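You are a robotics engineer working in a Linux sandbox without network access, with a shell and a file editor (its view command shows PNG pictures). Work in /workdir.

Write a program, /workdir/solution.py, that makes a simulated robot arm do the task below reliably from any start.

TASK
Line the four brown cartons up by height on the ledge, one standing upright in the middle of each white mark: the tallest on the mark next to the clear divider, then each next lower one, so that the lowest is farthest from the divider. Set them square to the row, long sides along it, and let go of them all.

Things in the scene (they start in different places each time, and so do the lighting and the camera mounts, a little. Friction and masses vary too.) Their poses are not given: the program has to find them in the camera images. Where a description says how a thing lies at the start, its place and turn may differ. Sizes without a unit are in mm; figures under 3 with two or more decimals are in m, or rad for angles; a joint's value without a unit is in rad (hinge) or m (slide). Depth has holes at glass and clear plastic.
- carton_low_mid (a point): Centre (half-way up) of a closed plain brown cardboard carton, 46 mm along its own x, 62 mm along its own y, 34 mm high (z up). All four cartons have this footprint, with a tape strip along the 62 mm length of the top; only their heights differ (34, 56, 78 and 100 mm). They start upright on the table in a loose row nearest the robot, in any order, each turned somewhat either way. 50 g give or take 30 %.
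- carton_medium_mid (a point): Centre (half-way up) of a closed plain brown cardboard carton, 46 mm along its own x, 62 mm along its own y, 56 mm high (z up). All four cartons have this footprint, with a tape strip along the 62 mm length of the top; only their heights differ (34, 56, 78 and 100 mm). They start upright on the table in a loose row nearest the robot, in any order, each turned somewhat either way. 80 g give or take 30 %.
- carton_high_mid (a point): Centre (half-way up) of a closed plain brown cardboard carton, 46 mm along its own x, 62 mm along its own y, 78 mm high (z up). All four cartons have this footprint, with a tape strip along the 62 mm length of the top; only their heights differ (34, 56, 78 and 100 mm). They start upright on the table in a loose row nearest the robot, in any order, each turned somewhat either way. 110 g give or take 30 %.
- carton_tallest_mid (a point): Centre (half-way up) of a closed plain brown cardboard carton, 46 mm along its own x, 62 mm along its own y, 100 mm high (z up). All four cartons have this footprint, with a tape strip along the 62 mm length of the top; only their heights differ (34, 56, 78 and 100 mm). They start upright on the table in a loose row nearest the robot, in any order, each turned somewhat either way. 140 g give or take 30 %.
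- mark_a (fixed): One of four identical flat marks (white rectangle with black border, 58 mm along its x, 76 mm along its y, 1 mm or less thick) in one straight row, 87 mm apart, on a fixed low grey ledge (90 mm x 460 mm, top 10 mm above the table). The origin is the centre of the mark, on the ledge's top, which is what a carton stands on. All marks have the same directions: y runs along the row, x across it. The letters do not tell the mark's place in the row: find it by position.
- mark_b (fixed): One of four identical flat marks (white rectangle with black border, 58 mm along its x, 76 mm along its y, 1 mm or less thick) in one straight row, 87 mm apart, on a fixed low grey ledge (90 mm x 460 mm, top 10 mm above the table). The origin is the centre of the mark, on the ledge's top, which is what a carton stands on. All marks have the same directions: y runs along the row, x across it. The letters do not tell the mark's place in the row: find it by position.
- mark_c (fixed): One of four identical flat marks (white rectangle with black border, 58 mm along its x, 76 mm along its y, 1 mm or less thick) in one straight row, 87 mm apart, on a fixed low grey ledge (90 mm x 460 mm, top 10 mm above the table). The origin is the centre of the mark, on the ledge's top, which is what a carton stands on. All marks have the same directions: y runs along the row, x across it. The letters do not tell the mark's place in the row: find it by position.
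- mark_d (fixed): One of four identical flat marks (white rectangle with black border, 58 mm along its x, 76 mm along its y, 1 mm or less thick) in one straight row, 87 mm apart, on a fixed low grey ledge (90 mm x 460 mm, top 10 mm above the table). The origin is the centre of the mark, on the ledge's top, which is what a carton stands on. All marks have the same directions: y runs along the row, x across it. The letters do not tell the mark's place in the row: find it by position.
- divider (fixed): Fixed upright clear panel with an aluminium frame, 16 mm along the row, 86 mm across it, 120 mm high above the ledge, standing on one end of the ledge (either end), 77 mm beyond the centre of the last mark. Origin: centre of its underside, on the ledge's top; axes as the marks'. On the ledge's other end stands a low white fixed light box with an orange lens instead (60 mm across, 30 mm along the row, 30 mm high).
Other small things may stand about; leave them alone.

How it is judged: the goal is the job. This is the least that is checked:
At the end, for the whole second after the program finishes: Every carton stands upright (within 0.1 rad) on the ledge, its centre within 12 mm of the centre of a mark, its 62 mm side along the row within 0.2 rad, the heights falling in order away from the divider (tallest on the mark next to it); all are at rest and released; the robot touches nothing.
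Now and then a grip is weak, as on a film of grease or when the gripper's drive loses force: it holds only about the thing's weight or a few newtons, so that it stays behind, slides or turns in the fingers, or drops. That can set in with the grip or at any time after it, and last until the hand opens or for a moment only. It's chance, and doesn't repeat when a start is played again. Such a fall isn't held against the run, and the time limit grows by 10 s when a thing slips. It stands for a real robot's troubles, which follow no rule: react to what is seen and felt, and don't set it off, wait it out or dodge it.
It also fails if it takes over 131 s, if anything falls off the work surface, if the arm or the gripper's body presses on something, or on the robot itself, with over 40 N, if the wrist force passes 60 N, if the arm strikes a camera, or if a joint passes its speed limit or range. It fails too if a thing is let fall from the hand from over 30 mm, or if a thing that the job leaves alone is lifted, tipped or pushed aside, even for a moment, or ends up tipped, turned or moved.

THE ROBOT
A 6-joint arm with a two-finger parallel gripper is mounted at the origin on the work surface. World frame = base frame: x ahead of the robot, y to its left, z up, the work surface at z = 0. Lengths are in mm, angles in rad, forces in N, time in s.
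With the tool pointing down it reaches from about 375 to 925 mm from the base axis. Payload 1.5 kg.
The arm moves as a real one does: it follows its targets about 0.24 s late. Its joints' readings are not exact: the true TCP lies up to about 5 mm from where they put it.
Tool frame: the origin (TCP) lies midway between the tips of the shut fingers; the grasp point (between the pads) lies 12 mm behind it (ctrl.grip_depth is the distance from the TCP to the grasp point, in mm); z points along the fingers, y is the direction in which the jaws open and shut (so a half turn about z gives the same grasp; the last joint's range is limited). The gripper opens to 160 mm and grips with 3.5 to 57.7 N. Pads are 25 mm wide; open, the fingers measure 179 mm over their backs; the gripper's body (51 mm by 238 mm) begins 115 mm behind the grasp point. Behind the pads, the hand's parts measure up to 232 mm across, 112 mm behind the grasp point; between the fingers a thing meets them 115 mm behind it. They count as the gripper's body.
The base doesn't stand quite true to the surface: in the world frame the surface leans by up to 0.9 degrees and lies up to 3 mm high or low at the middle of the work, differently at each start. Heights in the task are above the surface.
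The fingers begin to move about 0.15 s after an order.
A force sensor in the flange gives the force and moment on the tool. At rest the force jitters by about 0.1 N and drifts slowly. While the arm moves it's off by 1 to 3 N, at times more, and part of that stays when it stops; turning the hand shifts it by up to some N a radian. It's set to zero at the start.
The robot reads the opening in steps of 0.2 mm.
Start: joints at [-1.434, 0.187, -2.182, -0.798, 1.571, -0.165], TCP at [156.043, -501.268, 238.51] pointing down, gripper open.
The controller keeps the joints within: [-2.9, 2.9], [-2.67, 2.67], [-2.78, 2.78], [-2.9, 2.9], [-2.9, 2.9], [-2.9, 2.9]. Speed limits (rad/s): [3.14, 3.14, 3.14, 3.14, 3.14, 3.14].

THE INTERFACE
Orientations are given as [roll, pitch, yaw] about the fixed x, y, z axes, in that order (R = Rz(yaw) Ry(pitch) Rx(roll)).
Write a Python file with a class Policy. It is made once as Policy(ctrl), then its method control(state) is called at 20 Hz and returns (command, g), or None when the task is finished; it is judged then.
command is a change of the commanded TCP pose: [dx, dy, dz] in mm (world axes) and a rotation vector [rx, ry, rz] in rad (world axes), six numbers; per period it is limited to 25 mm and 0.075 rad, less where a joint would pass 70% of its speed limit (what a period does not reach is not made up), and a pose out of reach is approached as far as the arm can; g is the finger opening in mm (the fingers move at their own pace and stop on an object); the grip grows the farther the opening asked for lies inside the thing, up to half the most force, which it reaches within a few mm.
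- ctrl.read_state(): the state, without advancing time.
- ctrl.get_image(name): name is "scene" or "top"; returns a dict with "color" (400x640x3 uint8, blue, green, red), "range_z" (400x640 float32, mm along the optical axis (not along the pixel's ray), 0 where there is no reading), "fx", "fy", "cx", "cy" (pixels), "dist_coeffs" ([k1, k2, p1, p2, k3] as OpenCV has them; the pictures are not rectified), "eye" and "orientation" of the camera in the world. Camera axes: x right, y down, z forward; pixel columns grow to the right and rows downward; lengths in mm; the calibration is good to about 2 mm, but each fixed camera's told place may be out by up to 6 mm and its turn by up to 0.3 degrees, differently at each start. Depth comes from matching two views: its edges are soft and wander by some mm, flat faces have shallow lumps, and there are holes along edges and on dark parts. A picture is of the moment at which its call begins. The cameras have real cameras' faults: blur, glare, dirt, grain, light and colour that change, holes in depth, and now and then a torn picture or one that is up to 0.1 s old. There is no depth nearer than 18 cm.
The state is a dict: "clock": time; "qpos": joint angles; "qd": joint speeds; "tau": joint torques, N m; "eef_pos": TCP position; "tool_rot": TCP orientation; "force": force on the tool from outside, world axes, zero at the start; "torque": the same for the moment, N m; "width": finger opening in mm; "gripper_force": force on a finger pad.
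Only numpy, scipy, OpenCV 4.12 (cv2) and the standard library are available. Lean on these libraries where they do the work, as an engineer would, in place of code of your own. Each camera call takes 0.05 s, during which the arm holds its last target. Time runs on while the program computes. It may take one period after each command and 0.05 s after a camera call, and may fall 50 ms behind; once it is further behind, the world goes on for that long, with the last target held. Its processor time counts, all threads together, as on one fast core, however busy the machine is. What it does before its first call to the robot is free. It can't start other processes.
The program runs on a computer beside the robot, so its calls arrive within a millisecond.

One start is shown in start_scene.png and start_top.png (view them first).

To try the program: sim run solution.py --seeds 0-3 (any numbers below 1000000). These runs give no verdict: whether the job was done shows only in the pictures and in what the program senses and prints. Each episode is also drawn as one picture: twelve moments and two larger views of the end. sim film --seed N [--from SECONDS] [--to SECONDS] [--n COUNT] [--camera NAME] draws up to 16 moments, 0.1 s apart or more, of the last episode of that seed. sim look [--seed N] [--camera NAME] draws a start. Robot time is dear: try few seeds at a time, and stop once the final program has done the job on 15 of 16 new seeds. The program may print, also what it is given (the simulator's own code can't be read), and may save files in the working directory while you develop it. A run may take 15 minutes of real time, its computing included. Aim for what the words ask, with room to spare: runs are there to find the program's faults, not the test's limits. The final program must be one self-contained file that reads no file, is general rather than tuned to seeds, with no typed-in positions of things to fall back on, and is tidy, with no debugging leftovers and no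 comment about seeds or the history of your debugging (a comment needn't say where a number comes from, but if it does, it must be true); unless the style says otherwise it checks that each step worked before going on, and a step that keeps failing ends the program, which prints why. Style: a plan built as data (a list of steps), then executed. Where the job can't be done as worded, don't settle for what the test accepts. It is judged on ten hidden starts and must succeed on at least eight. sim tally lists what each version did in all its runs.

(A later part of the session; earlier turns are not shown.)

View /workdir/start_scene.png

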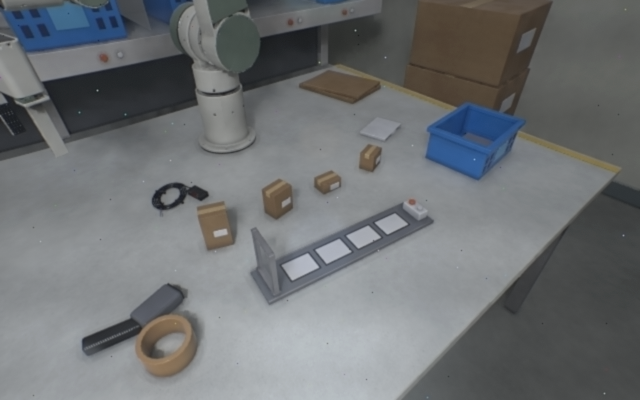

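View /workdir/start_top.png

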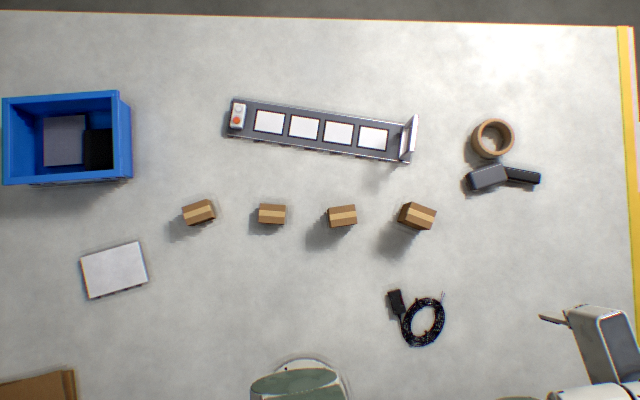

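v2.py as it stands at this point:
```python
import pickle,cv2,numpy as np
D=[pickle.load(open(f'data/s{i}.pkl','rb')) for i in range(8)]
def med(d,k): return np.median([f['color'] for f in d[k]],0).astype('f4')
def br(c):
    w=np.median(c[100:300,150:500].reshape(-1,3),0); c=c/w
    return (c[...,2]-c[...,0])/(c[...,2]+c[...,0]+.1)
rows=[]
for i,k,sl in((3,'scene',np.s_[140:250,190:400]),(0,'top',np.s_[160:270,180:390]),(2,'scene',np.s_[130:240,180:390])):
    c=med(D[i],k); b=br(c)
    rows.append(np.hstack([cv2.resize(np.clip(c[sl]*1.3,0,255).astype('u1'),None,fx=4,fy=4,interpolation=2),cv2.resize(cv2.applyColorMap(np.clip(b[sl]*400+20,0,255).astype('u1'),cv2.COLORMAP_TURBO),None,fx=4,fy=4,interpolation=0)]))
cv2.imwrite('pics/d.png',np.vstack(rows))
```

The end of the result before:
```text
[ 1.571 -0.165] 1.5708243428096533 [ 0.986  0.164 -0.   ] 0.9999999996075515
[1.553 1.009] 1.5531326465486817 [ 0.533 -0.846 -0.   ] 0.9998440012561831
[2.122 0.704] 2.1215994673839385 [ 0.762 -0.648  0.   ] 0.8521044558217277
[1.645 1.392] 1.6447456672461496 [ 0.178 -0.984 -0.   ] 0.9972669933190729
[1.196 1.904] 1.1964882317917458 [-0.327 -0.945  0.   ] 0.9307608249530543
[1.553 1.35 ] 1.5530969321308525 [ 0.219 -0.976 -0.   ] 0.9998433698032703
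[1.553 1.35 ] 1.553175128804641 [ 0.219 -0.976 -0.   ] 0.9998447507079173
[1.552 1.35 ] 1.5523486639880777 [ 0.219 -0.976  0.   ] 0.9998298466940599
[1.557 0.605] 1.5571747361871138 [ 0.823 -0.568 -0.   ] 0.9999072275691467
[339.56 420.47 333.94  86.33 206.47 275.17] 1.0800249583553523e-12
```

```bash
cd /workdir; cat > solution.py <<'E'
"""Line four cartons up by height on the marks of a ledge.

The program surveys the table, builds a plan (a list of Steps) and executes it. Every step checks
its own result. After a failed step the hand is freed, the table is surveyed again and a new plan
is built. The job is done when a survey shows every carton on its mark.

Poses are 4x4 matrices in the table frame (the world frame, levelled so that the work surface is
z = 0) unless they are named otherwise. Units: mm, rad, N, s. A carton is named by its height.
"""
from collections import Counter, namedtuple
from itertools import product

import cv2
import numpy as np
from scipy import ndimage, optimize, sparse
from scipy.sparse.csgraph import dijkstra
from scipy.spatial import cKDTree
from scipy.spatial.transform import Rotation

# The things
HEIGHTS = (100, 78, 56, 34)  # in order away from the divider
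FOOTPRINT = (46, 62)
MARK_SIZE = (58, 76)
MARK_OFFSETS = 87.0 * np.array([1.5, 0.5, -0.5, -1.5])  # along the row, from its middle
END_OFFSET = MARK_OFFSETS[0] + 77
LEDGE_SIZE = (90, 460, 10)
LEDGE_TOP = LEDGE_SIZE[2]
DIVIDER_SIZE = (86, 16, 120)
LIGHT_SIZE = (60, 30, 30)

# The robot
PERIOD = 0.05
GRIP_DEPTH = 11.5
FINGER_SIZE = (25, 10, 127)
BODY_SIZE = (51, 238, 150)
JOINT_LIMITS = np.array([2.9, 2.67, 2.78, 2.9, 2.9, 2.9])
INNER_REACH = 390
# Link lengths, fitted to the joint angles and TCP poses that the robot reports.
SHOULDER, UPPER_ARM, FOREARM, SIDE_STEP, WRIST, TOOL = 339.56, 420.47, 333.94, 86.33, 206.47, 275.17

# How the job is done
TRAVEL_HEIGHT = 170  # of the empty hand's TCP
CARRY_HEIGHTS = (24, 150)  # of a carton's underside: round the other things, or else over them
FINGER_REACH = 34  # of the finger tips below a carton's top
TIP_HEIGHT = 12  # least height of the finger tips above a carton's underside
TRAVEL_SPEED, REACH_SPEED, CARRY_SPEED, LIFT_SPEED, TOUCH_SPEED = 550, 200, 150, 60, 8
TURN_SPEED, JOINT_SPEED = 1.1, 1.6
BUMP_FORCE, TOUCH_FORCE = 12, 2.5
PLACE_TOLERANCE, TURN_TOLERANCE = 5, 0.09
MAX_FAILURES = 4  # of one step with one carton
MAX_PLANS = 10

X, Y, Z = np.eye(3)
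Step = namedtuple("Step", "action carton args", defaults=(None, ()))


class StepFailed(Exception):
    """A step did not have its intended result."""


# ---------------------------------------------------------------------------------------- geometry

def make_pose(position=(0, 0, 0), rotation=np.eye(3)):
    pose = np.eye(4)
    pose[:3, :3], pose[:3, 3] = rotation, position
    return pose


def turn(vector):
    return Rotation.from_rotvec(vector).as_matrix()


def turn_between(start, end):
    """Rotation vector from one orientation (or pose) to another."""
    return Rotation.from_matrix(end[:3, :3] @ start[:3, :3].T).as_rotvec()


def turn_onto(start, end):
    """The least rotation that takes one direction to another."""
    return Rotation.align_vectors([end], [start])[0].as_matrix()


def moved(pose, shift=(0, 0, 0), rotation_vector=(0, 0, 0)):
    return make_pose(pose[:3, 3] + shift, turn(rotation_vector) @ pose[:3, :3])


def blend(start, end, share):
    return moved(start, share * (end[:3, 3] - start[:3, 3]), share * turn_between(start, end))


def to_outer(pose, points):
    return points @ pose[:3, :3].T + pose[:3, 3]


def to_local(pose, points):
    return (points - pose[:3, 3]) @ pose[:3, :3]


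def fit_plane(points, bands):
    """Centre and upward normal of a roughly level plane, refitted within ever narrower bands."""
    design = np.c_[points[:, :2], np.ones(len(points))]
    error = points[:, 2] - np.median(points[:, 2])
    for band in bands:
        inside = np.abs(error) <= max(band, np.median(np.abs(error)))
        plane = np.linalg.lstsq(design[inside], points[inside, 2], rcond=None)[0]
        error = points[:, 2] - design @ plane
    normal = np.r_[-plane[:2], 1]
    return points[inside].mean(0), normal / np.linalg.norm(normal)


class Box:
    """A cuboid, given by the pose of its centre and its size."""

    SIGNS = np.array(list(product((-1, 1), repeat=3)))

    def __init__(self, pose, size):
        self.pose, self.size = pose, np.array(size, float)
        self.centre, self.axes = pose[:3, 3], pose[:3, :3]

    def at(self, pose):
        return Box(pose, self.size)

    def corners(self):
        return to_outer(self.pose, self.SIGNS * self.size / 2)

    def bottom(self):
        return self.centre[2] - np.abs(self.axes[2]) @ self.size / 2

    def resting_at(self, height):
        return self.at(moved(self.pose, (height - self.bottom()) * Z))

    def up(self):
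        """The box's own axis that points most nearly upward."""
        axis = np.argmax(np.abs(self.axes[2]))
        return np.eye(3)[axis] * np.sign(self.axes[2, axis])

    def distance(self, points):
        """Distance of points from the surface, negative inside."""
        beyond = np.abs(to_local(self.pose, points)) - self.size / 2
        return np.linalg.norm(np.maximum(beyond, 0), axis=-1) + np.minimum(beyond.max(-1), 0)

    def surface(self, spacing=9):
        ticks = [np.linspace(-1, 1, int(side / spacing) + 2) for side in self.size]
        grid = np.stack(np.meshgrid(*ticks), -1).reshape(-1, 3)
        return to_outer(self.pose, grid[np.abs(grid).max(1) == 1] * self.size / 2)


# ------------------------------------------------------------------------------------------ vision

class Camera:
    """A fixed camera, whose pose is refined from what it sees."""

    def __init__(self, ctrl, name):
        self.ctrl, self.name = ctrl, name
        frame = ctrl.get_image(name)
        self.matrix = np.array([[frame["fx"], 0, frame["cx"]], [0, frame["fy"], frame["cy"]], Z])
        self.distortion = np.asarray(frame["dist_coeffs"], float)
        axes = Rotation.from_euler("xyz", frame["orientation"]).as_matrix()
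        self.pose = self.world_pose = make_pose(frame["eye"], axes)
        rows, columns = np.indices(frame["range_z"].shape, dtype=float)
        pixels = np.dstack([columns, rows]).reshape(-1, 1, 2)
        rays = cv2.undistortPoints(pixels, self.matrix, self.distortion).reshape(*rows.shape, 2)
        self.rays = np.dstack([rays, np.ones(rows.shape)])
        self.table_pixels = np.s_[::8, ::8]

    def level(self, pivot):
        """Correct the pose so that the table around the pivot is the plane z = 0."""
        points = self.look(3).points
        near = (np.linalg.norm(points - pivot, axis=-1) < 380) & (np.abs(points[..., 2]) < 30)
        centre, normal = fit_plane(points[near][::5], (15, 6, 4, 3))
        foot = pivot + (centre - pivot) @ normal / normal[2] * Z
        correction = make_pose(pivot, turn_onto(normal, Z)) @ make_pose(-foot)
        self.pose = correction @ self.pose
        on_table = near & (np.abs((points - centre) @ normal) < 3)
        self.table_pixels = tuple(index[::50] for index in np.nonzero(on_table))

    def project(self, points):
        local = to_local(self.pose, points).reshape(-1, 1, 3)
        pixels = cv2.projectPoints(local, np.zeros(3), np.zeros(3), self.matrix, self.distortion)[0]
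        return pixels.reshape(*points.shape[:-1], 2)

    def look(self, count, around=None):
        """A View made of several pictures: all of the image, or the part around a box."""
        window = np.s_[0:, 0:]
        if around is not None:
            pixels = self.project(around.corners())[:, ::-1]
            low = np.clip(pixels.min(0) - 25, 0, np.array(self.rays.shape[:2]) - 25).astype(int)
            high = np.maximum(pixels.max(0), low).astype(int) + 25
            window = np.s_[low[0]:high[0], low[1]:high[1]]
        return View(self, [self.ctrl.get_image(self.name) for _ in range(count)], window)


class View:
    """The median of some pictures: brightness, brownness and a point (or NaN) for each pixel."""

    def __init__(self, camera, frames, window):
        self.camera, self.origin = camera, np.array([window[1].start, window[0].start])
        balanced = [f["color"][window] / (np.median(f["color"][camera.table_pixels].reshape(-1, 3), 0)
                                          .astype(np.float32) + 1) for f in frames]
        colour = np.sort(balanced, 0)[len(frames) // 2]
        self.grey = colour.mean(-1)
        self.brown = (colour[..., 2] - colour[..., 0]) / (colour[..., 2] + colour[..., 0] + 0.1)
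        depths = np.sort([f["range_z"][window] for f in frames], 0)
        middle = len(frames) - 1 - (depths > 0).sum(0) // 2
        self.depth = np.take_along_axis(depths, middle[None], 0)[0]
        self.depth[self.depth == 0] = np.nan
        self.points = to_outer(camera.pose, camera.rays[window] * self.depth[..., None])

    def sample(self, image, pixels, order=1):
        where = np.moveaxis((pixels - self.origin)[..., ::-1], -1, 0)
        return ndimage.map_coordinates(image, where, order=order, mode="nearest")

    @staticmethod
    def steepness(image):
        """Change per pixel of an image that has holes."""
        known = np.isfinite(image)
        weight = ndimage.gaussian_filter(known.astype(float), 1)
        smooth = ndimage.gaussian_filter(np.where(known, image, 0), 1) / (weight + 1e-9)
        return np.hypot(*np.gradient(smooth))


def find_row(view):
    """Pose of the middle of the row of marks on the ledge's top, y along the row either way."""
    cell, reach = 3.0, 925
    xs, ys = np.arange(INNER_REACH - 90, reach + 60, cell), np.arange(-600, 600, cell)
    plane = np.stack(np.meshgrid(xs, ys, [LEDGE_TOP], indexing="ij"), -1)[:, :, 0]
    plan_view = view.sample(view.grey, view.camera.project(plane))

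    def pattern(points):
        along = np.abs(points[..., 1, None] - MARK_OFFSETS).min(-1) - MARK_SIZE[1] / 2
        outside = np.maximum(along, np.abs(points[..., 0]) - MARK_SIZE[0] / 2)
        return np.clip(0.5 - (outside + 4) / 4, 0, 1) + 0.3 * np.clip(0.5 + outside / 4, 0, 1)

    def match(yaw):
        half = (np.abs(turn(yaw * Z)[:2, :2]) @ (36, 176) / cell).astype(int)
        grid = np.mgrid[-half[0]:half[0] + 1, -half[1]:half[1] + 1, :1][..., 0]
        local = cell * np.moveaxis(grid, 0, -1) @ turn(yaw * Z)
        inside = (np.abs(local[..., :2]) < (36, 176)).all(-1)
        template = pattern(local)
        template = np.float32((template - template[inside].mean()) * inside)
        _, score, _, (j, i) = cv2.minMaxLoc(cv2.matchTemplate(plan_view, template, cv2.TM_CCORR))
        return score, xs[i + half[0]], ys[j + half[1]], yaw

    _, x, y, yaw = max(match(yaw) for yaw in np.arange(-np.pi / 2, np.pi / 2, 0.05))
    samples = np.mgrid[-36:37:2, -176:177:2, :1].reshape(3, -1).T.astype(float)
    wanted = pattern(samples)

    def pose(change):
        return make_pose((x + change[0], y + change[1], LEDGE_TOP), turn((yaw + change[2] / 150) * Z))

    def mismatch(change):
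        seen = view.sample(view.grey, view.camera.project(to_outer(pose(change), samples)))
        return -np.corrcoef(seen, wanted)[0, 1]

    best = refine(mismatch)
    if best.fun > -0.55:
        raise StepFailed("the row of marks is not to be seen")
    return pose(best.x)


def refine(cost):
    """Minimise a cost of three small changes, each of the order of a few mm."""
    simplex = np.vstack([np.zeros(3), 3 * np.eye(3)]) - 0.75
    options = {"initial_simplex": simplex, "xatol": 0.1, "fatol": 1e-3, "maxfev": 150}
    return optimize.minimize(cost, np.zeros(3), method="Nelder-Mead", options=options)


def face_divider(row, views):
    """The row's pose, turned so that its y axis points to the divider."""
    poses = [row, moved(row, rotation_vector=np.pi * Z)]
    top_bar = make_pose((0, END_OFFSET, DIVIDER_SIZE[2] - 20))
    counts = [sum(np.count_nonzero((np.abs(to_local(pose @ top_bar, view.points[view.brown < 0.1]))
                                    < (50, 20, 30)).all(1)) for view in views) for pose in poses]
    if max(counts) < 3 * min(counts) + 20:
        raise StepFailed("cannot tell at which end the divider stands")
    return poses[np.argmax(counts)]


def brown_faces(view):
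    """Pose (z is the normal) and size of each raised brown face that may belong to a carton."""
    height = view.points[..., 2]
    brown = (height > 20) & (height < 135) & (ndimage.uniform_filter(view.brown, 3) > 0.025)
    labels, _ = ndimage.label(ndimage.binary_opening(brown & (view.steepness(height) < 2.2)))
    for label, (rows, columns) in enumerate(ndimage.find_objects(labels), 1):
        window = np.s_[max(rows.start - 5, 0):rows.stop + 5, max(columns.start - 5, 0):columns.stop + 5]
        core, points = labels[window] == label, view.points[window]
        if not 80 < core.sum() < 2000:
            continue
        centre, normal = fit_plane(points[core], (40, 5, 3))
        pose = make_pose(centre, turn_onto(Z, normal if normal[2] < np.cos(0.11) else Z))
        local = to_local(pose, points)
        face = ndimage.binary_dilation(core, iterations=4) & brown[window] & (np.abs(local[..., 2]) < 9)
        middle, size, degrees = cv2.minAreaRect(np.float32(local[face][:, :2]))
        hollow = np.linalg.norm(local[face][:, :2] - middle, axis=1).min() > 12
        if not hollow:
            yield pose @ make_pose((*middle, 0), turn(np.radians(degrees) * Z)), np.array(size)


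def fit_outline(view, box):
    """Shift and turn a box on its support until its outline follows the edge of the brown."""
    brown = ndimage.gaussian_filter(np.clip(view.brown, 0, 0.3), 0.7)
    shares = np.linspace(0.1, 0.9, 12)[:, None, None]

    def changed(change):
        return box.at(moved(box.pose, (change[0], change[1], 0), change[2] / 35 * Z))

    def cost(change):
        hull = cv2.convexHull(np.float32(view.camera.project(changed(change).corners())))[:, 0]
        edges = np.roll(hull, -1, 0) - hull
        lengths = np.linalg.norm(edges, axis=1) + 1e-6
        outward = edges[:, ::-1] * (1, -1) / lengths[:, None]
        pixels = hull + shares * edges
        contrast = view.sample(brown, pixels - outward) - view.sample(brown, pixels + outward)
        return -contrast.mean(0) @ lengths / lengths.sum()

    return changed(refine(cost).x)


def tape_evidence(views, box):
    """How clearly the light tape shows where it would be: along the top and down over both ends."""
    _, end, top = box.size / 2
    patches = [(Z, [(0, y, top) for y in np.linspace(-22, 22, 9)])]
    patches += [(s * Y, [(x, s * end, top - z) for x in (-2, 0, 2) for z in (4, 6, 8)]) for s in (-1, 1)]
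    evidence = 0
    for view, (normal, strip) in product(views, patches):
        points = to_outer(box.pose, np.array(strip) + np.array([0, -15, 15])[:, None, None] * X)
        sight = view.camera.pose[:3, 3] - box.centre
        pixels = view.camera.project(points)
        gap = view.sample(view.depth, pixels, 0) - to_local(view.camera.pose, points)[..., 2]
        if box.axes @ normal @ sight > 0.3 * np.linalg.norm(sight) and np.mean(gap < -20) < 0.3:
            tape, *beside = view.sample(view.grey, pixels).mean(1)
            evidence += np.clip(np.log((tape + 0.01) / (max(beside) + 0.01)), 0, 0.2) - 0.06
    return evidence


def find_cartons(top, scene, ledge):
    """The four cartons, standing or not, as {height: Box}."""
    faces = list(brown_faces(top))
    ways_up = np.round(Rotation.create_group("O").as_matrix())

    def explanations(face, size, height):
        for axes in ways_up:
            extent = np.abs(axes) @ (*FOOTPRINT, height)
            box = Box(face @ make_pose(-extent[2] / 2 * Z, axes), (*FOOTPRINT, height))
            over_ledge = ledge.distance(box.centre * (1, 1, 0) + Z) < 0
            support = LEDGE_TOP if over_ledge and face[2, 2] > 0.999 else 0
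            misfit = np.linalg.norm([*(size - extent[:2]) / 6, (box.bottom() - support) / 2.5])
            if misfit < 5:
                yield misfit - 5 * tape_evidence((top, scene), box), box.resting_at(support)

    costs, boxes = np.full((len(HEIGHTS), len(faces) + len(HEIGHTS)), 20.0), {}
    for (i, height), (j, face) in product(enumerate(HEIGHTS), enumerate(faces)):
        options = list(explanations(*face, height))
        if options:
            costs[i, j], boxes[i, j] = min(options, key=lambda option: option[0])
    cartons = {}
    for i, j in zip(*optimize.linear_sum_assignment(costs)):
        if (i, j) not in boxes:
            raise StepFailed(f"the {HEIGHTS[i]} mm carton is not to be seen")
        cartons[HEIGHTS[i]] = fit_outline(top, boxes[i, j])
    return cartons


def track_carton(view, box, hinge, others):
    """Fit a carton's place, and its turn about one axis, to the depth. None if too little shows."""
    points = view.points[(view.brown > 0.16) & (view.steepness(view.depth) < 8) & (view.points[..., 2] > 5)]
    distance = box.distance(points)
    own = distance < 28
    for other in others:
        own &= other.distance(points) > np.minimum(distance, 8)
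    points = points[own]
    if len(points) < 50:
        return None
    facing = np.sign(to_local(box.pose, view.camera.pose[:3, 3]))

    def changed(change):
        return moved(box.pose, change[:3], change[3] / 40 * hinge)

    def residuals(change):
        local = to_local(changed(change), points) * facing
        behind = np.maximum(-local - box.size / 2 - 2, 0).max(1)
        return np.r_[(local - box.size / 2).max(1), behind, 0.4 * change]

    fit = optimize.least_squares(residuals, np.zeros(4), loss="soft_l1", x_scale=10, ftol=1e-3, max_nfev=25)
    fitted = box.at(changed(fit.x))
    return fitted if np.mean(np.abs(fitted.distance(points)) < 4) > 0.7 else None


# ---------------------------------------------------------------------------------------- planning

def joint_angles(tool):
    """Inverse kinematics in the arm's starting posture; NaN where the pose is out of reach."""
    with np.errstate(invalid="ignore"):
        wrist = tool[:3, 3] - TOOL * tool[:3, 2]
        q1 = np.arctan2(wrist[1], wrist[0]) - np.arcsin(SIDE_STEP / np.hypot(*wrist[:2]))
        x, y, z, wrist = np.vstack([tool[:3, :3].T, wrist]) @ turn(np.nan_to_num(q1) * Z)
        link = np.array([-z[2], 0, z[0]]) / np.hypot(z[0], z[2])
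        out, _, up = wrist - WRIST * link - SHOULDER * Z
        bend = np.arccos((out**2 + up**2 - UPPER_ARM**2 - FOREARM**2) / (2 * UPPER_ARM * FOREARM))
        q2 = np.arctan2(out, up) - np.arctan2(FOREARM * np.sin(bend), UPPER_ARM + FOREARM * np.cos(bend))
        q4 = np.arctan2(link[0], link[2]) - q2 - bend
        return np.array([q1, q2, -bend, q4, np.arccos(-z[1]), np.arctan2(-link @ y, link @ x)])


def reachable(tool):
    return bool((np.abs(joint_angles(tool)) < JOINT_LIMITS - 0.06).all())


def overhead(tool):
    """The tool pose straight above this one at which the empty hand travels."""
    return moved(tool, max(TRAVEL_HEIGHT - tool[2, 3], 0) * Z)


def hand_boxes(tool, opening):
    across, length = (opening + FINGER_SIZE[1]) / 2, FINGER_SIZE[2]
    fingers = [Box(tool @ make_pose((0, side * across, -length / 2)), FINGER_SIZE) for side in (-1, 1)]
    return fingers + [Box(tool @ make_pose((0, 0, -length - BODY_SIZE[2] / 2)), BODY_SIZE)]


class Site:
    """What stays where it is: the ledge with its marks and fittings, and the things to leave alone."""

    def __init__(self, row):
        self.row = row
        self.ledge = Box(row @ make_pose(-LEDGE_TOP / 2 * Z), LEDGE_SIZE)
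        self.fittings = [Box(row @ make_pose((0, side * END_OFFSET, size[2] / 2)), size)
                         for side, size in ((1, DIVIDER_SIZE), (-1, LIGHT_SIZE))]
        self.goals = {height: row @ make_pose((0, offset, height / 2))
                      for height, offset in zip(HEIGHTS, MARK_OFFSETS)}
        self.points = np.vstack([box.surface() for box in (self.ledge, *self.fittings)])

    def add_clutter(self, view, cartons):
        height = view.points[..., 2]
        raised = (height > 14) & (height < TRAVEL_HEIGHT) & (view.steepness(height) < 12)
        points = view.points[::2, ::2][raised[::2, ::2]]
        for box in (self.ledge, *self.fittings, *cartons.values()):
            points = points[box.distance(points) > 18]
        self.points = np.vstack([self.points, points])

    def error(self, name, carton):
        """A carton's distance from its goal, and its turn from it (either way round will do)."""
        goal = self.goals[name]
        turns = [turn_between(goal @ make_pose(rotation=turn(a * Z)), carton.pose) for a in (0, np.pi)]
        return np.linalg.norm(carton.centre - goal[:3, 3]), np.linalg.norm(turns, axis=1).min()

    def is_placed(self, name, carton):
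        distance, angle = self.error(name, carton)
        return distance < PLACE_TOLERANCE and angle < TURN_TOLERANCE


class TransferPlanner:
    """Finds a grasp, a destination and a path for one carton among all the other things."""

    def __init__(self, site, cartons, name):
        self.site, self.name, self.carton = site, name, cartons[name]
        self.points = np.vstack([site.points] + [c.surface() for n, c in cartons.items() if n != name])
        self.tree = cKDTree(self.points)
        self.tall_things = cKDTree(self.points[self.points[:, 2] > LEDGE_TOP + 4, :2])
        self.up = self.carton.up()
        self.level_axes = turn_onto(self.carton.axes @ self.up, Z) @ self.carton.axes

    def to_mark(self, carry_height):
        if self.up[2] < 1:
            return None
        goals = [moved(self.site.goals[self.name], rotation_vector=a * Z) for a in (0, np.pi)]
        goals.sort(key=lambda goal: np.linalg.norm(turn_between(self.carton.pose, goal)))
        return self.first_transfer([self.carton.at(goal) for goal in goals], carry_height)

    def quarter_turn(self, carry_height):
        """Stand a fallen carton up on the table; one that is upside down is laid on its side."""
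        if self.up[2] == 1:
            return None
        new_ups = (Y, -Y, X, -X) if self.up[2] else (Z,)
        turned = [turn_onto(self.level_axes @ up, Z) @ self.level_axes for up in new_ups]
        targets = [self.on_table(spot, axes) for spot in self.free_spots() for axes in turned]
        return self.first_transfer(targets, carry_height)

    def into_the_open(self, carry_height):
        """Move a carton to where there is room, lengthwise across the arm's direction."""
        length = self.level_axes @ (Y if self.up[2] else Z)
        targets = []
        for spot in self.free_spots():
            across = np.cross(Z, (*spot, 0))
            for direction in sorted((across, -across), key=lambda d: -d @ length):
                yaw = np.arctan2(np.cross(length, direction)[2], length @ direction)
                targets.append(self.on_table(spot, turn(yaw * Z) @ self.level_axes))
        return self.first_transfer(targets, carry_height)

    def on_table(self, spot, axes):
        return self.carton.at(make_pose((*spot, 0), axes)).resting_at(0)

    def free_spots(self, count=5):
        """Roomy places on the table within easy reach, those near the carton first."""
        radius, bearing = np.mgrid[INNER_REACH + 30:INNER_REACH + 200:20, -0.7:0.7:0.04].reshape(2, -1)
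        spots = np.c_[radius * np.cos(bearing), radius * np.sin(bearing)]
        room = cKDTree(self.points[:, :2]).query(spots)[0]
        cost = np.linalg.norm(spots - self.carton.centre[:2], axis=1) + 4 * np.maximum(105 - room, 0)
        chosen = []
        for i in np.argsort(cost):
            if room[i] > 70 and all(np.linalg.norm(spots[i] - other) > 60 for other in chosen):
                chosen.append(spots[i])
                if len(chosen) == count:
                    break
        return chosen

    def is_clear(self, boxes, margin):
        for box in boxes:
            near = self.tree.query_ball_point(box.centre, np.linalg.norm(box.size) / 2 + margin)
            if near and box.distance(self.points[near]).min() < margin:
                return False
        return True

    def grasps(self, target):
        """Tool poses in the carton's frame, with the width gripped, that suit both ends of a move."""
        ups = np.unique([self.up, target.up()], axis=0)
        inward = -ups.sum(0) / np.sqrt(len(ups))
        slant = np.arccos(-inward @ self.up)
        lowest = TIP_HEIGHT + GRIP_DEPTH * np.cos(slant) + FINGER_SIZE[0] / 2 * np.sin(slant)
        halves = np.abs(ups) @ self.carton.size / 2
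        point = np.maximum(halves - FINGER_REACH + GRIP_DEPTH, lowest - halves) @ ups
        for axis, back_off, side in product(range(3), (0, 6), (1, -1)):
            if inward[axis] == 0:
                jaws = side * np.eye(3)[axis]
                axes = np.column_stack([np.cross(jaws, inward), jaws, inward])
                yield make_pose(point + (GRIP_DEPTH - back_off) * inward, axes), self.carton.size[axis]

    def opening_at(self, tool, width):
        """The widest useful opening with which the hand can come down to a pose, or None."""
        way = [blend(tool, overhead(tool), share) for share in np.linspace(0, 1, 6)]
        if reachable(way[0]) and reachable(way[-1]):
            for play, margin in ((40, 8), (28, 7), (18, 5)):
                if all(self.is_clear(hand_boxes(pose, width + play), margin) for pose in way):
                    return width + play
        return None

    def route(self, goal, count=40):
        """A short, smooth line over the table that keeps its distance from tall things."""
        ends, cell = np.array([self.carton.centre[:2], goal[:2]]), 8
        low, high = ends.min(0) - 160, ends.max(0) + 160
        nodes = np.vstack([ends, np.mgrid[low[0]:high[0]:cell, low[1]:high[1]:cell].reshape(2, -1).T])
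        room = self.tall_things.query(nodes, distance_upper_bound=80)[0]
        toll = 1 + (np.maximum(80 - room, 0) / 18)**4
        toll += np.maximum(INNER_REACH + 10 - np.linalg.norm(nodes, axis=1), 0)
        a, b = cKDTree(nodes).query_pairs(2.3 * cell, output_type="ndarray").T
        costs = (np.linalg.norm(nodes[a] - nodes[b], axis=1) + 1e-6) * (toll[a] + toll[b])
        graph = sparse.csr_matrix((costs, (a, b)), shape=(len(nodes),) * 2)
        following = dijkstra(graph, directed=False, indices=1, return_predecessors=True)[1]
        chain = [0]
        while chain[-1] != 1:
            chain.append(following[chain[-1]])
        run = np.r_[0, np.cumsum(np.linalg.norm(np.diff(nodes[chain], axis=0), axis=1))]
        line = np.column_stack([np.interp(np.linspace(0, run[-1], count), run, c) for c in nodes[chain].T])
        for _ in range(4):
            line[1:-1] = (line[:-2] + line[1:-1] + line[2:]) / 3
        return line

    def carry_path(self, target, height):
        """The carton along its way; it has finished turning before it arrives."""
        line = self.route(target.centre)
        shares = np.clip(np.linspace(-0.05, 1.3, len(line)), 0, 1)
        rotation = turn_between(self.carton.pose, target.pose)
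        return [self.carton.at(make_pose((*spot, 0), turn(share * rotation) @ self.carton.axes))
                .resting_at(height) for spot, share in zip(line, shares)]

    def first_transfer(self, targets, carry_height):
        """(steps, carton at its destination) for the first target that can be served, or None."""
        for target in targets:
            path = None
            options = sorted(self.grasps(target), key=lambda g: (
                g[1], joint_angles(self.carton.pose @ g[0])[5] < -0.6))
            for grasp, width in options:
                pick, place = self.carton.pose @ grasp, target.pose @ grasp
                pick_opening = self.opening_at(pick, width)
                place_opening = pick_opening and self.opening_at(place, width)
                if not place_opening:
                    continue
                path = path or self.carry_path(target, carry_height)
                if self.can_carry(path, grasp, width):
                    steps = [("travel", overhead(pick), pick_opening), ("reach", pick), ("grip", width),
                             ("lift", carry_height), ("carry", path), ("align", target),
                             ("set_down", target.bottom()), ("release", place_opening), ("withdraw",),
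                             ("confirm", target)]
                    return [Step(action, self.name, tuple(args)) for action, *args in steps], target
        return None

    def can_carry(self, path, grasp, width):
        for box in path[::2]:
            tool = box.pose @ grasp
            # A carton that starts out touching something only has to move away from it.
            margin = min(np.linalg.norm(box.centre - path[0].centre) / 4 - 4, 8)
            if not (reachable(tool) and self.is_clear([box], margin)
                    and self.is_clear(hand_boxes(tool, width), 7)):
                return False
        return True


def build_plan(site, cartons, viewpoint):
    """The steps that bring every carton to its mark, starting with the marks far from the viewpoint."""
    cartons, plan, moved_aside = dict(cartons), [], set()
    order = sorted(HEIGHTS, key=lambda name: -np.linalg.norm(site.goals[name][:2, 3] - viewpoint[:2]))
    while pending := [name for name in order if not site.is_placed(name, cartons[name])]:
        planners = {name: TransferPlanner(site, cartons, name) for name in pending}
        for move, height, name in product(("quarter_turn", "to_mark", "into_the_open"), CARRY_HEIGHTS, pending):
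            aside = (name, tuple(cartons[name].up())) if move == "into_the_open" else None
            transfer = aside not in moved_aside and getattr(planners[name], move)(height)
            if transfer:
                steps, cartons[name] = transfer
                plan += steps
                if aside:
                    moved_aside.add(aside)
                break
        else:
            if not plan:
                raise StepFailed(f"there is no safe way to move the cartons of heights {pending}")
            break
    return plan


# --------------------------------------------------------------------------------------- execution

class Arm:
    """Motions in the table frame, as generators of one command per period."""

    def __init__(self, state):
        self.state, self.opening = state, state["width"]
        self.base = np.eye(4)  # the world frame's pose in the table frame
        self.world_target = self.world_tool()

    def world_tool(self):
        axes = Rotation.from_euler("xyz", self.state["tool_rot"]).as_matrix()
        return make_pose(self.state["eef_pos"], axes)

    def tool(self):
        return self.base @ self.world_tool()

    def target(self):
        return self.base @ self.world_target

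    def command(self, pose):
        old, self.world_target = self.world_target, np.linalg.inv(self.base) @ pose
        shift = self.world_target[:3, 3] - old[:3, 3]
        return np.r_[shift, turn_between(old, self.world_target)], float(self.opening)

    def wait(self, seconds):
        for _ in range(round(seconds / PERIOD)):
            yield self.command(self.target())

    def settle(self, tolerance=1.0):
        for _ in range(30):
            if np.linalg.norm(self.tool()[:3, 3] - self.target()[:3, 3]) < tolerance:
                return
            yield self.command(self.target())
        raise StepFailed("the arm does not reach its target")

    def halt(self):
        """Take the target back to where the lagging arm is now."""
        start, here = self.target(), self.tool()
        count = 1 + int(max(np.linalg.norm(here[:3, 3] - start[:3, 3]) / 22,
                            np.linalg.norm(turn_between(start, here)) / 0.07,
                            np.abs(joint_angles(here) - joint_angles(start)).max() / 0.1))
        for i in range(count):
            yield self.command(blend(start, here, (i + 1) / count))

    def follow(self, poses, speed, check=None, ramp=0.35):
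        """Move through closely spaced poses; halt and fail on a bump or if check() fails."""
        poses = [self.target(), *poses]
        joints = np.array([joint_angles(np.linalg.inv(self.base) @ pose) for pose in poses])
        if not (np.abs(joints) < JOINT_LIMITS).all():
            raise StepFailed("the way leads out of the arm's range")
        spans = [max(np.linalg.norm(b[:3, 3] - a[:3, 3]) / speed, swing / JOINT_SPEED,
                     np.linalg.norm(turn_between(a, b)) / TURN_SPEED, 1e-6)
                 for a, b, swing in zip(poses, poses[1:], np.abs(np.diff(joints, axis=0)).max(1))]
        times = np.r_[0, np.cumsum(spans)]
        pace = np.convolve(np.ones(int(times[-1] / PERIOD) + 1), np.ones(round(ramp / PERIOD)))
        resting_force = np.array(self.state["force"])
        try:
            for place in np.interp(np.cumsum(pace) / pace.sum() * times[-1], times, range(len(poses))):
                i = min(int(place), len(poses) - 2)
                yield self.command(blend(poses[i], poses[i + 1], place - i))
                push = self.state["force"] - resting_force
                resting_force += 0.03 * push
                if np.linalg.norm(push) > BUMP_FORCE and np.linalg.norm(self.state["force"]) > BUMP_FORCE - 4:
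                    raise StepFailed("the hand ran into something")
                if check:
                    check()
        except StepFailed:
            yield from self.halt()
            raise

    def move(self, pose, speed, check=None):
        start = self.target()
        yield from self.follow([blend(start, pose, s) for s in np.linspace(0.1, 1, 10)], speed, check)

    def swing(self, pose):
        """Travel on an arc about the base, turning the hand the way its last joint allows."""
        ends = [self.target(), pose]
        bearings = [np.arctan2(end[1, 3], end[0, 3]) for end in ends]
        twists = [joint_angles(end)[5] for end in ends]

        def turned(inner, bearing, twist):
            return make_pose(rotation=turn(bearing * Z)) @ inner @ make_pose(rotation=turn(twist * Z))

        ahead = [turned(end, -bearing, -twist) for end, bearing, twist in zip(ends, bearings, twists)]
        yield from self.follow([turned(blend(*ahead, s), np.interp(s, (0, 1), bearings), np.interp(s, (0, 1), twists))
                                for s in np.linspace(0.05, 1, 20)], TRAVEL_SPEED, ramp=0.45)

    def touch_down(self, distance):
        """Creep down until something bears the load. Returns whether anything did."""
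        forces = [self.state["force"][2]]
        for _ in range(int(distance / (TOUCH_SPEED * PERIOD))):
            yield self.command(moved(self.target(), -TOUCH_SPEED * PERIOD * Z))
            if self.state["force"][2] - np.median(forces[-20:]) > TOUCH_FORCE:
                yield self.command(moved(self.target(), (self.tool()[2, 3] - self.target()[2, 3]) * Z))
                return True
            forces.append(self.state["force"][2])
        return False

    def set_fingers(self, opening, pace=6):
        """Move the fingers gently and wait until they have stopped."""
        while abs(opening - self.opening) > 1e-6:
            self.opening += np.clip(opening - self.opening, -pace, pace)
            yield self.command(self.target())
        yield from self.wait(0.2)
        for _ in range(20):
            before = self.state["width"]
            yield self.command(self.target())
            if abs(self.state["width"] - before) < 0.3:
                return


class Policy:
    def __init__(self, ctrl):
        cv2.setNumThreads(1)
        self.ctrl, self.arm = ctrl, Arm(ctrl.read_state())
        self.top, self.scene = Camera(ctrl, "top"), Camera(ctrl, "scene")
        self.site = self.home = None
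        self.cartons = {}
        self.in_hand = self.grip_width = None  # the held carton's pose in the tool frame; its width
        self.failures = Counter()
        self.commands = self.run()

    def control(self, state):
        self.arm.state = state
        return next(self.commands, None)

    def run(self):
        for _ in range(MAX_PLANS):
            plan = []
            if (yield from self.execute([Step("survey"), Step("plan", None, (plan,))])):
                if not plan:
                    print("Done: every carton stands on its mark.")
                    return
                if not (yield from self.execute(plan + [Step("park")])):
                    recovery = [Step("put_down"), Step("let_go"), Step("withdraw"), Step("park")]
                    while not (yield from self.execute(recovery)) and not self.hopeless():
                        pass
            if self.hopeless():
                print(f"Giving up: step '{self.failures.most_common(1)[0][0][0]}' keeps failing.")
                return
        print(f"Giving up: the cartons are not in place after {MAX_PLANS} plans.")

    def execute(self, plan):
        """Run the steps up to the first that fails. Returns whether all of them worked."""
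        for step in plan:
            try:
                yield from getattr(self, "do_" + step.action)(step.carton, *step.args)
            except StepFailed as reason:
                subject = f" ({step.carton} mm carton)" if step.carton else ""
                print(f"{self.arm.state['clock']:.1f} s: step '{step.action}'{subject} failed: {reason}.")
                self.failures[step.action, step.carton] += 1
                return False
        return True

    def hopeless(self):
        return any(count >= MAX_FAILURES for count in self.failures.values())

    # Sensing

    def calibrate(self):
        """Find the site and the cartons, and bring both cameras and the arm into the table frame."""
        pivot = (INNER_REACH + 180) * X
        for camera in (self.top, self.scene):
            camera.level(pivot)
        top, scene = self.top.look(5), self.scene.look(5)
        site = Site(face_divider(find_row(top), (top, scene)))
        self.cartons = find_cartons(top, scene, site.ledge)
        site.add_clutter(top, self.cartons)
        pairs = [(box, track_carton(scene, box, Z, self.others(name))) for name, box in self.cartons.items()]
        shifts = [box.centre - seen.centre for box, seen in pairs if seen]
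        if not shifts:
            raise StepFailed("the scene camera sees none of the cartons")
        self.scene.pose = moved(self.scene.pose, np.median(shifts, 0))
        bases = [camera.pose @ np.linalg.inv(camera.world_pose) for camera in (self.top, self.scene)]
        base = blend(*bases, 0.5)
        # The surface's height is better known from the robot's mounting than from the cameras.
        self.arm.base = moved(base, -0.75 * to_outer(base, pivot)[2] * Z)
        self.site = site

    def others(self, name):
        return [box for other, box in self.cartons.items() if other != name]

    def held(self, name):
        """Where the carton in the hand is believed to be."""
        return self.cartons[name].at(self.arm.tool() @ self.in_hand)

    def see_held(self, name, pictures):
        """The carton in the hand as the scene camera sees it, or None if it is hidden."""
        box, tool = self.held(name), self.arm.tool()
        return track_carton(self.scene.look(pictures, box), box, tool[:3, 1], self.others(name) + self.site.fittings)

    def feel_grip(self):
        if abs(self.arm.state["width"] - self.grip_width) > 4:
            raise StepFailed("the carton is not held between the pads")

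    # Steps

    def do_survey(self, _):
        yield from self.arm.wait(0.1)
        if self.site is None:
            self.calibrate()
        else:
            self.cartons = find_cartons(self.top.look(5), self.scene.look(3), self.site.ledge)
        yield from self.arm.wait(PERIOD)
        self.arm.world_target = self.arm.world_tool()
        if self.home is None:
            self.home = self.arm.target()

    def do_plan(self, _, plan):
        plan += build_plan(self.site, self.cartons, self.scene.pose[:3, 3])
        yield from self.arm.wait(PERIOD)

    def do_travel(self, _, pose, opening):
        self.arm.opening = opening
        yield from self.arm.swing(pose)
        yield from self.arm.settle(8)

    def do_reach(self, _, pose):
        yield from self.arm.move(pose, REACH_SPEED)
        yield from self.arm.settle(3)

    def do_grip(self, name, width):
        self.grip_width = width
        yield from self.arm.set_fingers(width - 12)
        self.feel_grip()
        self.held_name = name
        self.in_hand = np.linalg.inv(self.arm.tool()) @ self.cartons[name].pose
        # The jaws have squared the carton up and centred it.
        gripped = self.in_hand[:3, np.argmax(np.abs(self.in_hand[1, :3]))]
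        squared = turn_onto(gripped, np.sign(gripped[1]) * Y) @ self.in_hand[:3, :3]
        self.in_hand = make_pose(self.in_hand[:3, 3] * (1, 0, 1), squared)

    def do_lift(self, name, height):
        rise = height - self.held(name).bottom()
        yield from self.arm.move(moved(self.arm.target(), rise * Z), max(LIFT_SPEED, rise), self.feel_grip)
        yield from self.arm.settle()
        believed, seen = self.held(name), self.see_held(name, 3)
        if seen:
            if seen.bottom() < believed.bottom() - 7:
                raise StepFailed("the carton slid in the fingers")
            # Across the jaws the carton shows where the hand really is.
            jaws = self.arm.tool()[:3, 1]
            self.arm.base = moved(self.arm.base, (seen.centre - believed.centre) @ jaws * jaws)

    def do_carry(self, name, path):
        grasp = np.linalg.inv(self.in_hand)
        yield from self.arm.follow([box.pose @ grasp for box in path[1:]], CARRY_SPEED, self.feel_grip)
        yield from self.arm.settle()

    def do_align(self, name, target):
        self.see_held(name, 3)
        yield from self.arm.wait(PERIOD)

    def do_set_down(self, name, support):
        drop = self.held(name).bottom() - support - 5
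        yield from self.arm.move(moved(self.arm.target(), -drop * Z), max(LIFT_SPEED, drop), self.feel_grip)
        yield from self.arm.settle(1.5)
        if not (yield from self.arm.touch_down(14)):
            raise StepFailed("no support was felt under the carton")

    def do_release(self, _, opening):
        yield from self.arm.set_fingers(opening)
        if self.arm.state["width"] < opening - 4:
            raise StepFailed("the fingers do not open")
        self.in_hand = None

    def do_withdraw(self, _):
        yield from self.arm.move(overhead(self.arm.target()), 1.5 * REACH_SPEED)
        yield from self.arm.settle(15)

    def do_confirm(self, name, target):
        self.cartons[name] = target
        seen = track_carton(self.scene.look(3, target), target, Z, self.others(name) + self.site.fittings)
        yield from self.arm.wait(PERIOD)
        if not seen or np.linalg.norm(seen.centre - target.centre) > 8:
            raise StepFailed("the carton is not seen where it was put")

    def do_park(self, _):
        yield from self.arm.swing(self.home)
        yield from self.arm.settle(20)

    def do_put_down(self, _):
        yield from self.arm.wait(0.3)
        if self.in_hand is not None and abs(self.arm.state["width"] - self.grip_width) < 4:
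            yield from self.arm.touch_down(self.held(self.held_name).bottom())

    def do_let_go(self, _):
        yield from self.do_release(None, max(self.arm.opening, self.arm.state["width"] + 24))
E
cat > off.py <<'E'
import pickle,sys,time,numpy as np,solution as S
np.set_printoptions(precision=1,suppress=True,linewidth=200)
class C:
    def __init__(s,d): s.d=d;s.i=0
    def read_state(s): return s.d['st']
    def get_image(s,n): s.i+=1; return s.d[n][s.i%len(s.d[n])]
for i in range(8):
    p=S.Policy(C(pickle.load(open(f'data/s{i}.pkl','rb'))))
    t=time.process_time();p.calibrate();t1=time.process_time()
    plan=S.build_plan(p.site,p.cartons,p.scene.pose[:3,3]);t2=time.process_time()
    print(i,'t %.2f %.2f'%(t1-t,t2-t1),'row',p.site.row[:3,3],p.site.row[:2,1]*100,'base',S.to_outer(p.arm.base,570*S.X),'scene',S.to_outer(p.scene.pose@np.linalg.inv(p.scene.world_pose),570*S.X))
    top,sc=p.top.look(5),p.scene.look(5)
    print('   row by scene',S.find_row(sc)[:3,3]-p.site.row[:3,3],[(f[2,3].round(1).item(),s) for f,s in S.brown_faces(top)])
    for n,b in p.cartons.items():
        s=[S.track_carton(p.scene.look(k,b),b,b.axes[:,0],p.others(n)) for k in (3,1,1)]
        print('   ',n,b.centre,b.up(),'tape %.2f'%S.tape_evidence((top,sc),b),*[(np.r_[x.centre-b.centre,100*np.linalg.norm(S.turn_between(x.pose,b.pose))]) if x else None for x in s])
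    print('   ',[(s.carton,s.action,float(s.args[-1])) for s in plan if s.action in('lift','travel')])
E
OMP_NUM_THREADS=1 OPENBLAS_NUM_THREADS=1 python3 off.py
```

```text
0 t 0.81 0.31 row [630.1 -79.   10. ] [-17.6 -98.4] base [574.1   0.2  -1.4] scene [578.2   0.3  -8.7]
   row by scene [-0.8 -0.4  0. ] [(33.9, array([44.5, 59.8])), (78.0, array([65.5, 38.8])), (54.4, array([44.9, 57. ])), (100.9, array([42.9, 62.1])), (29.5, array([153.7,  39.8]))]
    100 [394.6 230.7  50. ] [0. 0. 1.] tape 0.20 [-0.9 -0.2  1.9  2.8] [-0.5 -0.5  1.4  4.6] [0.5 0.2 0.8 5. ]
    78 [ 457.4 -194.9   39. ] [0. 0. 1.] tape 0.26 [0.3 1.8 0.1 5.8] [0.1 2.2 0.  3.9] [-0.6  2.4  0.3  6.1]
    56 [441.1 -58.   28. ] [-0. -0. -1.] tape -0.04 [ 0.  -1.1 -1.   6.3] [-1.1 -1.1 -0.9  8.6] [-0.5 -0.4 -1.   6.2]
    34 [474.2  43.5  17. ] [-0. -0. -1.] tape -0.06 [-0.  -2.6 -0.4  2. ] [-0.4 -3.7 -0.7  0.7] [-0.7 -2.4 -0.7  1.6]
    [(34, 'travel', 86.0), (34, 'lift', 24.0), (34, 'travel', 64.0), (34, 'lift', 24.0), (56, 'travel', 86.0), (56, 'lift', 24.0), (34, 'travel', 86.0), (34, 'lift', 24.0), (78, 'travel', 86.0), (78, 'lift', 24.0), (100, 'travel', 86.0), (100, 'lift', 24.0), (56, 'travel', 86.0), (56, 'lift', 24.0), (56, 'travel', 86.0), (56, 'lift', 24.0), (56, 'travel', 86.0), (56, 'lift', 24.0)]
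1 t 0.76 0.08 row [592.5  37.5  10. ] [-16.2  98.7] base [569.3   4.2   0.6] scene [568.7   8.3   5. ]
   row by scene [2.3 0.8 0. ] [(99.0, array([44. , 60.3])), (31.3, array([45.7, 61.5])), (79.2, array([37.8, 54.8])), (55.3, array([37.2, 60.2])), (29.9, array([124.9,  40.2]))]
    100 [ 472.3 -221.4   50. ] [0. 0. 1.] tape 0.36 [ 2.  -0.7 -0.1  2. ] [ 2.1 -0.8 -0.7  0.6] [ 2.1 -0.4 -0.4  2.4]
    78 [423.9  62.1  39. ] [0. 0. 1.] tape 0.30 [ 0.3 -1.   0.1  2.1] [ 0.8 -1.  -0.2  3. ] [-0.3 -1.   0.8  0.6]
    56 [411.5 256.3  28. ] [0. 0. 1.] tape 0.18 [ 0.   5.  -0.7  1.5] [0.4 4.4 1.1 7.3] [0.3 3.8 1.2 3.1]
    34 [454.8 -66.2  17. ] [0. 0. 1.] tape 0.29 [-0.9  1.2 -0.4  1.9] [-1.3  0.9  0.4  1.6] [-0.6  0.1 -0.7  2.6]
    [(100, 'travel', 86.0), (100, 'lift', 24.0), (78, 'travel', 86.0), (78, 'lift', 24.0), (56, 'travel', 86.0), (56, 'lift', 24.0), (34, 'travel', 86.0), (34, 'lift', 24.0)]
2 t 0.78 0.09 row [684.9 -50.8  10. ] [-14.7 -98.9] base [573.5  -1.4  -0.5] scene [577.   -2.8   1.2]
   row by scene [-1.2 -0.1  0. ] [(37.1, array([84.3, 15.3])), (56.4, array([41.6, 60.4])), (79.0, array([40.1, 57.9])), (100.3, array([56.4, 34.8])), (35.5, array([41.3, 61. ])), (30.8, array([ 58.1, 156.7]))]
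    100 [442.2 221.3  50. ] [0. 0. 1.] tape 0.20 [ 0.1  1.3 -0.   5.6] [-0.2  1.1 -2.   6.1] [0.1 2.2 0.7 1.6]
    78 [ 500.  -125.8   39. ] [0. 0. 1.] tape 0.42 [ 0.4 -1.9  0.1  1.4] [ 0.1 -1.   0.2  0.4] [ 0.7 -1.6 -0.9  0.6]
    56 [507.2 106.1  28. ] [0. 0. 1.] tape 0.42 [-1.3  0.   0.1  2.4] [-1.9 -0.1 -1.1  3.5] [-1.2  0.7  1.1  2.3]
    34 [ 390.3 -248.5   17. ] [0. 0. 1.] tape 0.35 [1.5 0.  0.8 0.3] [1.4 0.  0.4 0.2] [1.4 0.5 1.6 2.2]
    [(34, 'travel', 86.0), (34, 'lift', 24.0), (56, 'travel', 86.0), (56, 'lift', 24.0), (78, 'travel', 86.0), (78, 'lift', 24.0), (100, 'travel', 86.0), (100, 'lift', 24.0)]
3 t 0.75 0.09 row [615. -35.  10.] [ -2.8 100. ] base [571.   -2.3   0.4] scene [572.1  -4.6   4.5]
   row by scene [0.1 0.2 0. ] [(35.1, array([65.1, 46.2])), (98.9, array([37.7, 57.3])), (77.8, array([43.2, 62.4])), (55.0, array([47.2, 62.5]))]
    100 [439.3 -92.5  50. ] [0. 0. 1.] tape 0.42 [-0.4 -0.9  1.4  2.1] [ 0.5 -1.1  0.6  2.5] [-0.2 -0.2  0.2  0.6]
    78 [427.3  87.9  39. ] [0. 0. 1.] tape 0.42 [ 0.2  0.9 -0.2  0.2] [-0.9  1.2 -0.8  4.6] [-0.7 -0.2 -1.5  5. ]
    56 [ 423.2 -245.9   28. ] [0. 0. 1.] tape 0.42 [ 0.3 -0.8 -0.3  0.4] [ 0.8 -1.6 -0.6  0.5] [ 1.2 -0.9 -1.2  0.7]
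    34 [444.6 239.9  17. ] [0. 0. 1.] tape 0.22 [1.  1.6 0.3 4.4] [0.4 0.9 1.2 6.3] [ 0.2  2.6  0.3 12.6]
    [(100, 'travel', 86.0), (100, 'lift', 24.0), (78, 'travel', 86.0), (78, 'lift', 24.0), (56, 'travel', 86.0), (56, 'lift', 24.0), (34, 'travel', 86.0), (34, 'lift', 24.0)]
4 t 0.74 0.08 row [638.7 -21.   10. ] [-15.5 -98.8] base [571.5  -2.1  -0.2] scene [573.   -4.2  -3.4]
   row by scene [ 0.2 -0.6  0. ] [(56.4, array([39.6, 60.8])), (79.5, array([38.3, 58.1])), (99.4, array([63. , 42.7])), (34.2, array([44.2, 60.6])), (29.5, array([ 58.1, 195.4]))]
    100 [ 465.  -226.1   50. ] [0. 0. 1.] tape 0.28 [ 1.7 -0.3 -0.2  0.3] [ 1.8 -0.3  0.4  0.3] [2.1 0.5 0.1 1.6]
    78 [465.3 -56.7  43.7] [0. 0. 1.] tape 0.42 [ 1.4  1.6 -4.  12.8] [ 1.1  1.2 -3.8 12.3] [ 2.4  0.8 -4.9 12.2]
    56 [487.   92.7  28. ] [0. 0. 1.] tape 0.42 [-1.9 -0.2  0.4  5.1] [-1.2 -0.9  0.4  7.3] [-1.1  0.4 -0.7  5.6]
    34 [447.1 224.9  17. ] [0. 0. 1.] tape 0.42 [-4.4  1.1  1.   3.7] [-4.4  0.6  0.7  3.9] [-4.1  2.5 -0.3  1. ]
    [(34, 'travel', 86.0), (34, 'lift', 24.0), (56, 'travel', 86.0), (56, 'lift', 24.0), (78, 'travel', 86.0), (78, 'lift', 24.0), (100, 'travel', 86.0), (100, 'lift', 24.0)]
5 t 0.74 0.09 row [644.6  36.9  10. ] [ -8.1 -99.7] base [570.    0.1  -0.2] scene [570.1   0.3   0.9]
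   row by scene [ 0.4 -0.   0. ] [(56.9, array([55.5, 39.6])), (97.6, array([44.3, 60. ])), (32.9, array([62.4, 43. ])), (76.1, array([58.5, 39.7])), (28.4, array([164.3,  45.5]))]
    100 [430.4 253.2  50. ] [0. 0. 1.] tape 0.30 [-1.6  1.8  1.   1.8] [-1.9  2.   3.   2.4] [-1.7  2.   1.   0.4]
    78 [ 418.6 -245.4   39. ] [0. 0. 1.] tape 0.15 [3.1 0.1 0.  0.5] [ 2.1 -0.4  0.6  2.1] [2.1 0.4 0.9 1. ]
    56 [440.9  80.7  28. ] [0. 0. 1.] tape 0.22 [-0.2  0.2 -0.7  3.8] [-0.  -0.2 -0.1  4.8] [ 0.6 -0.4 -0.6  1.1]
    34 [429.2 -72.8  17. ] [0. 0. 1.] tape 0.20 [-0.3 -1.3 -0.5  3.8] [-0.6  1.1 -0.2  3.8] [-0.6  0.7 -0.4  7.4]
    [(34, 'travel', 86.0), (34, 'lift', 24.0), (56, 'travel', 86.0), (56, 'lift', 24.0), (78, 'travel', 86.0), (78, 'lift', 24.0), (100, 'travel', 86.0), (100, 'lift', 24.0)]
6 t 0.75 0.09 row [601.5 -63.5  10. ] [ 4.2 99.9] base [569.   -2.1  -1.1] scene [568.   -4.2  -2.1]
   row by scene [-0.1 -0.7  0. ] [(35.6, array([40.2, 66.3])), (99.0, array([37.3, 58. ])), (78.7, array([37.9, 58.6])), (56.3, array([55.8, 41.4])), (30.9, array([ 48. , 163.2]))]
    100 [ 477.9 -293.7   50. ] [0. 0. 1.] tape 0.37 [ 0.4 -3.8  0.5  1.7] [ 0.6 -3.6 -0.2  1.8] [ 1.2 -3.8  0.2  0.8]
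    78 [ 420.2 -107.1   39. ] [0. 0. 1.] tape 0.42 [-0.5 -0.8 -0.4  0.6] [-0.9  0.1  0.5  1.8] [ 0.4 -1.2 -0.6  1.8]
    56 [373.9 263.4  28. ] [0. 0. 1.] tape 0.31 [-2.1  1.6  0.9  3.4] [-1.5  3.3  0.8  5.1] [-1.5  1.5  1.   4.7]
    34 [489.7  36.7  20.7] [0. 0. 1.] tape 0.34 [-0.3  0.9 -3.3  5.5] [-0.1  1.1 -4.   4.3] [ 0.4  0.1 -3.8  5.7]
    [(100, 'travel', 86.0), (100, 'lift', 24.0), (78, 'travel', 86.0), (78, 'lift', 24.0), (56, 'travel', 86.0), (56, 'lift', 24.0), (34, 'travel', 86.0), (34, 'lift', 24.0)]
7 t 0.75 0.15 row [627.5  15.1  10. ] [ 9.7 99.5] base [571.4  -2.7   0.1] scene [572.7  -5.5  -0.7]
   row by scene [-0.5  0.2  0. ] [(100.1, array([39.1, 55.7])), (35.3, array([61.9, 45.5])), (78.0, array([40.7, 62.6])), (58.1, array([56.5, 40.8])), (30.6, array([ 61.2, 182.5]))]
    100 [485.2 -97.1  50. ] [0. 0. 1.] tape 0.42 [-0.8  0.1  0.6  2. ] [-0.4  0.3  1.5  1.4] [-0.2  0.3  1.5  1.7]
    78 [ 451.4 -247.8   39. ] [0. 0. 1.] tape 0.42 [-2.4 -1.3 -0.2  2.5] [-2.6 -1.2  0.1  3.2] [-2.5 -0.6  0.8  0.1]
    56 [411.3 284.7  31. ] [0. 1. 0.] tape 0.08 [ 2.  -0.5 -4.6  3.6] [ 2.9 -0.3 -5.4  2.7] [ 1.8  0.  -5.   7.3]
    34 [449.7  31.5  17. ] [0. 0. 1.] tape 0.28 [ 0.4  2.4 -0.2  1.7] [0.4 2.3 0.3 2.9] [ 1.   2.  -1.4  0.2]
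    [(56, 'travel', 86.0), (56, 'lift', 24.0), (100, 'travel', 86.0), (100, 'lift', 24.0), (78, 'travel', 86.0), (78, 'lift', 24.0), (56, 'travel', 86.0), (56, 'lift', 24.0), (34, 'travel', 86.0), (34, 'lift', 24.0)]
```

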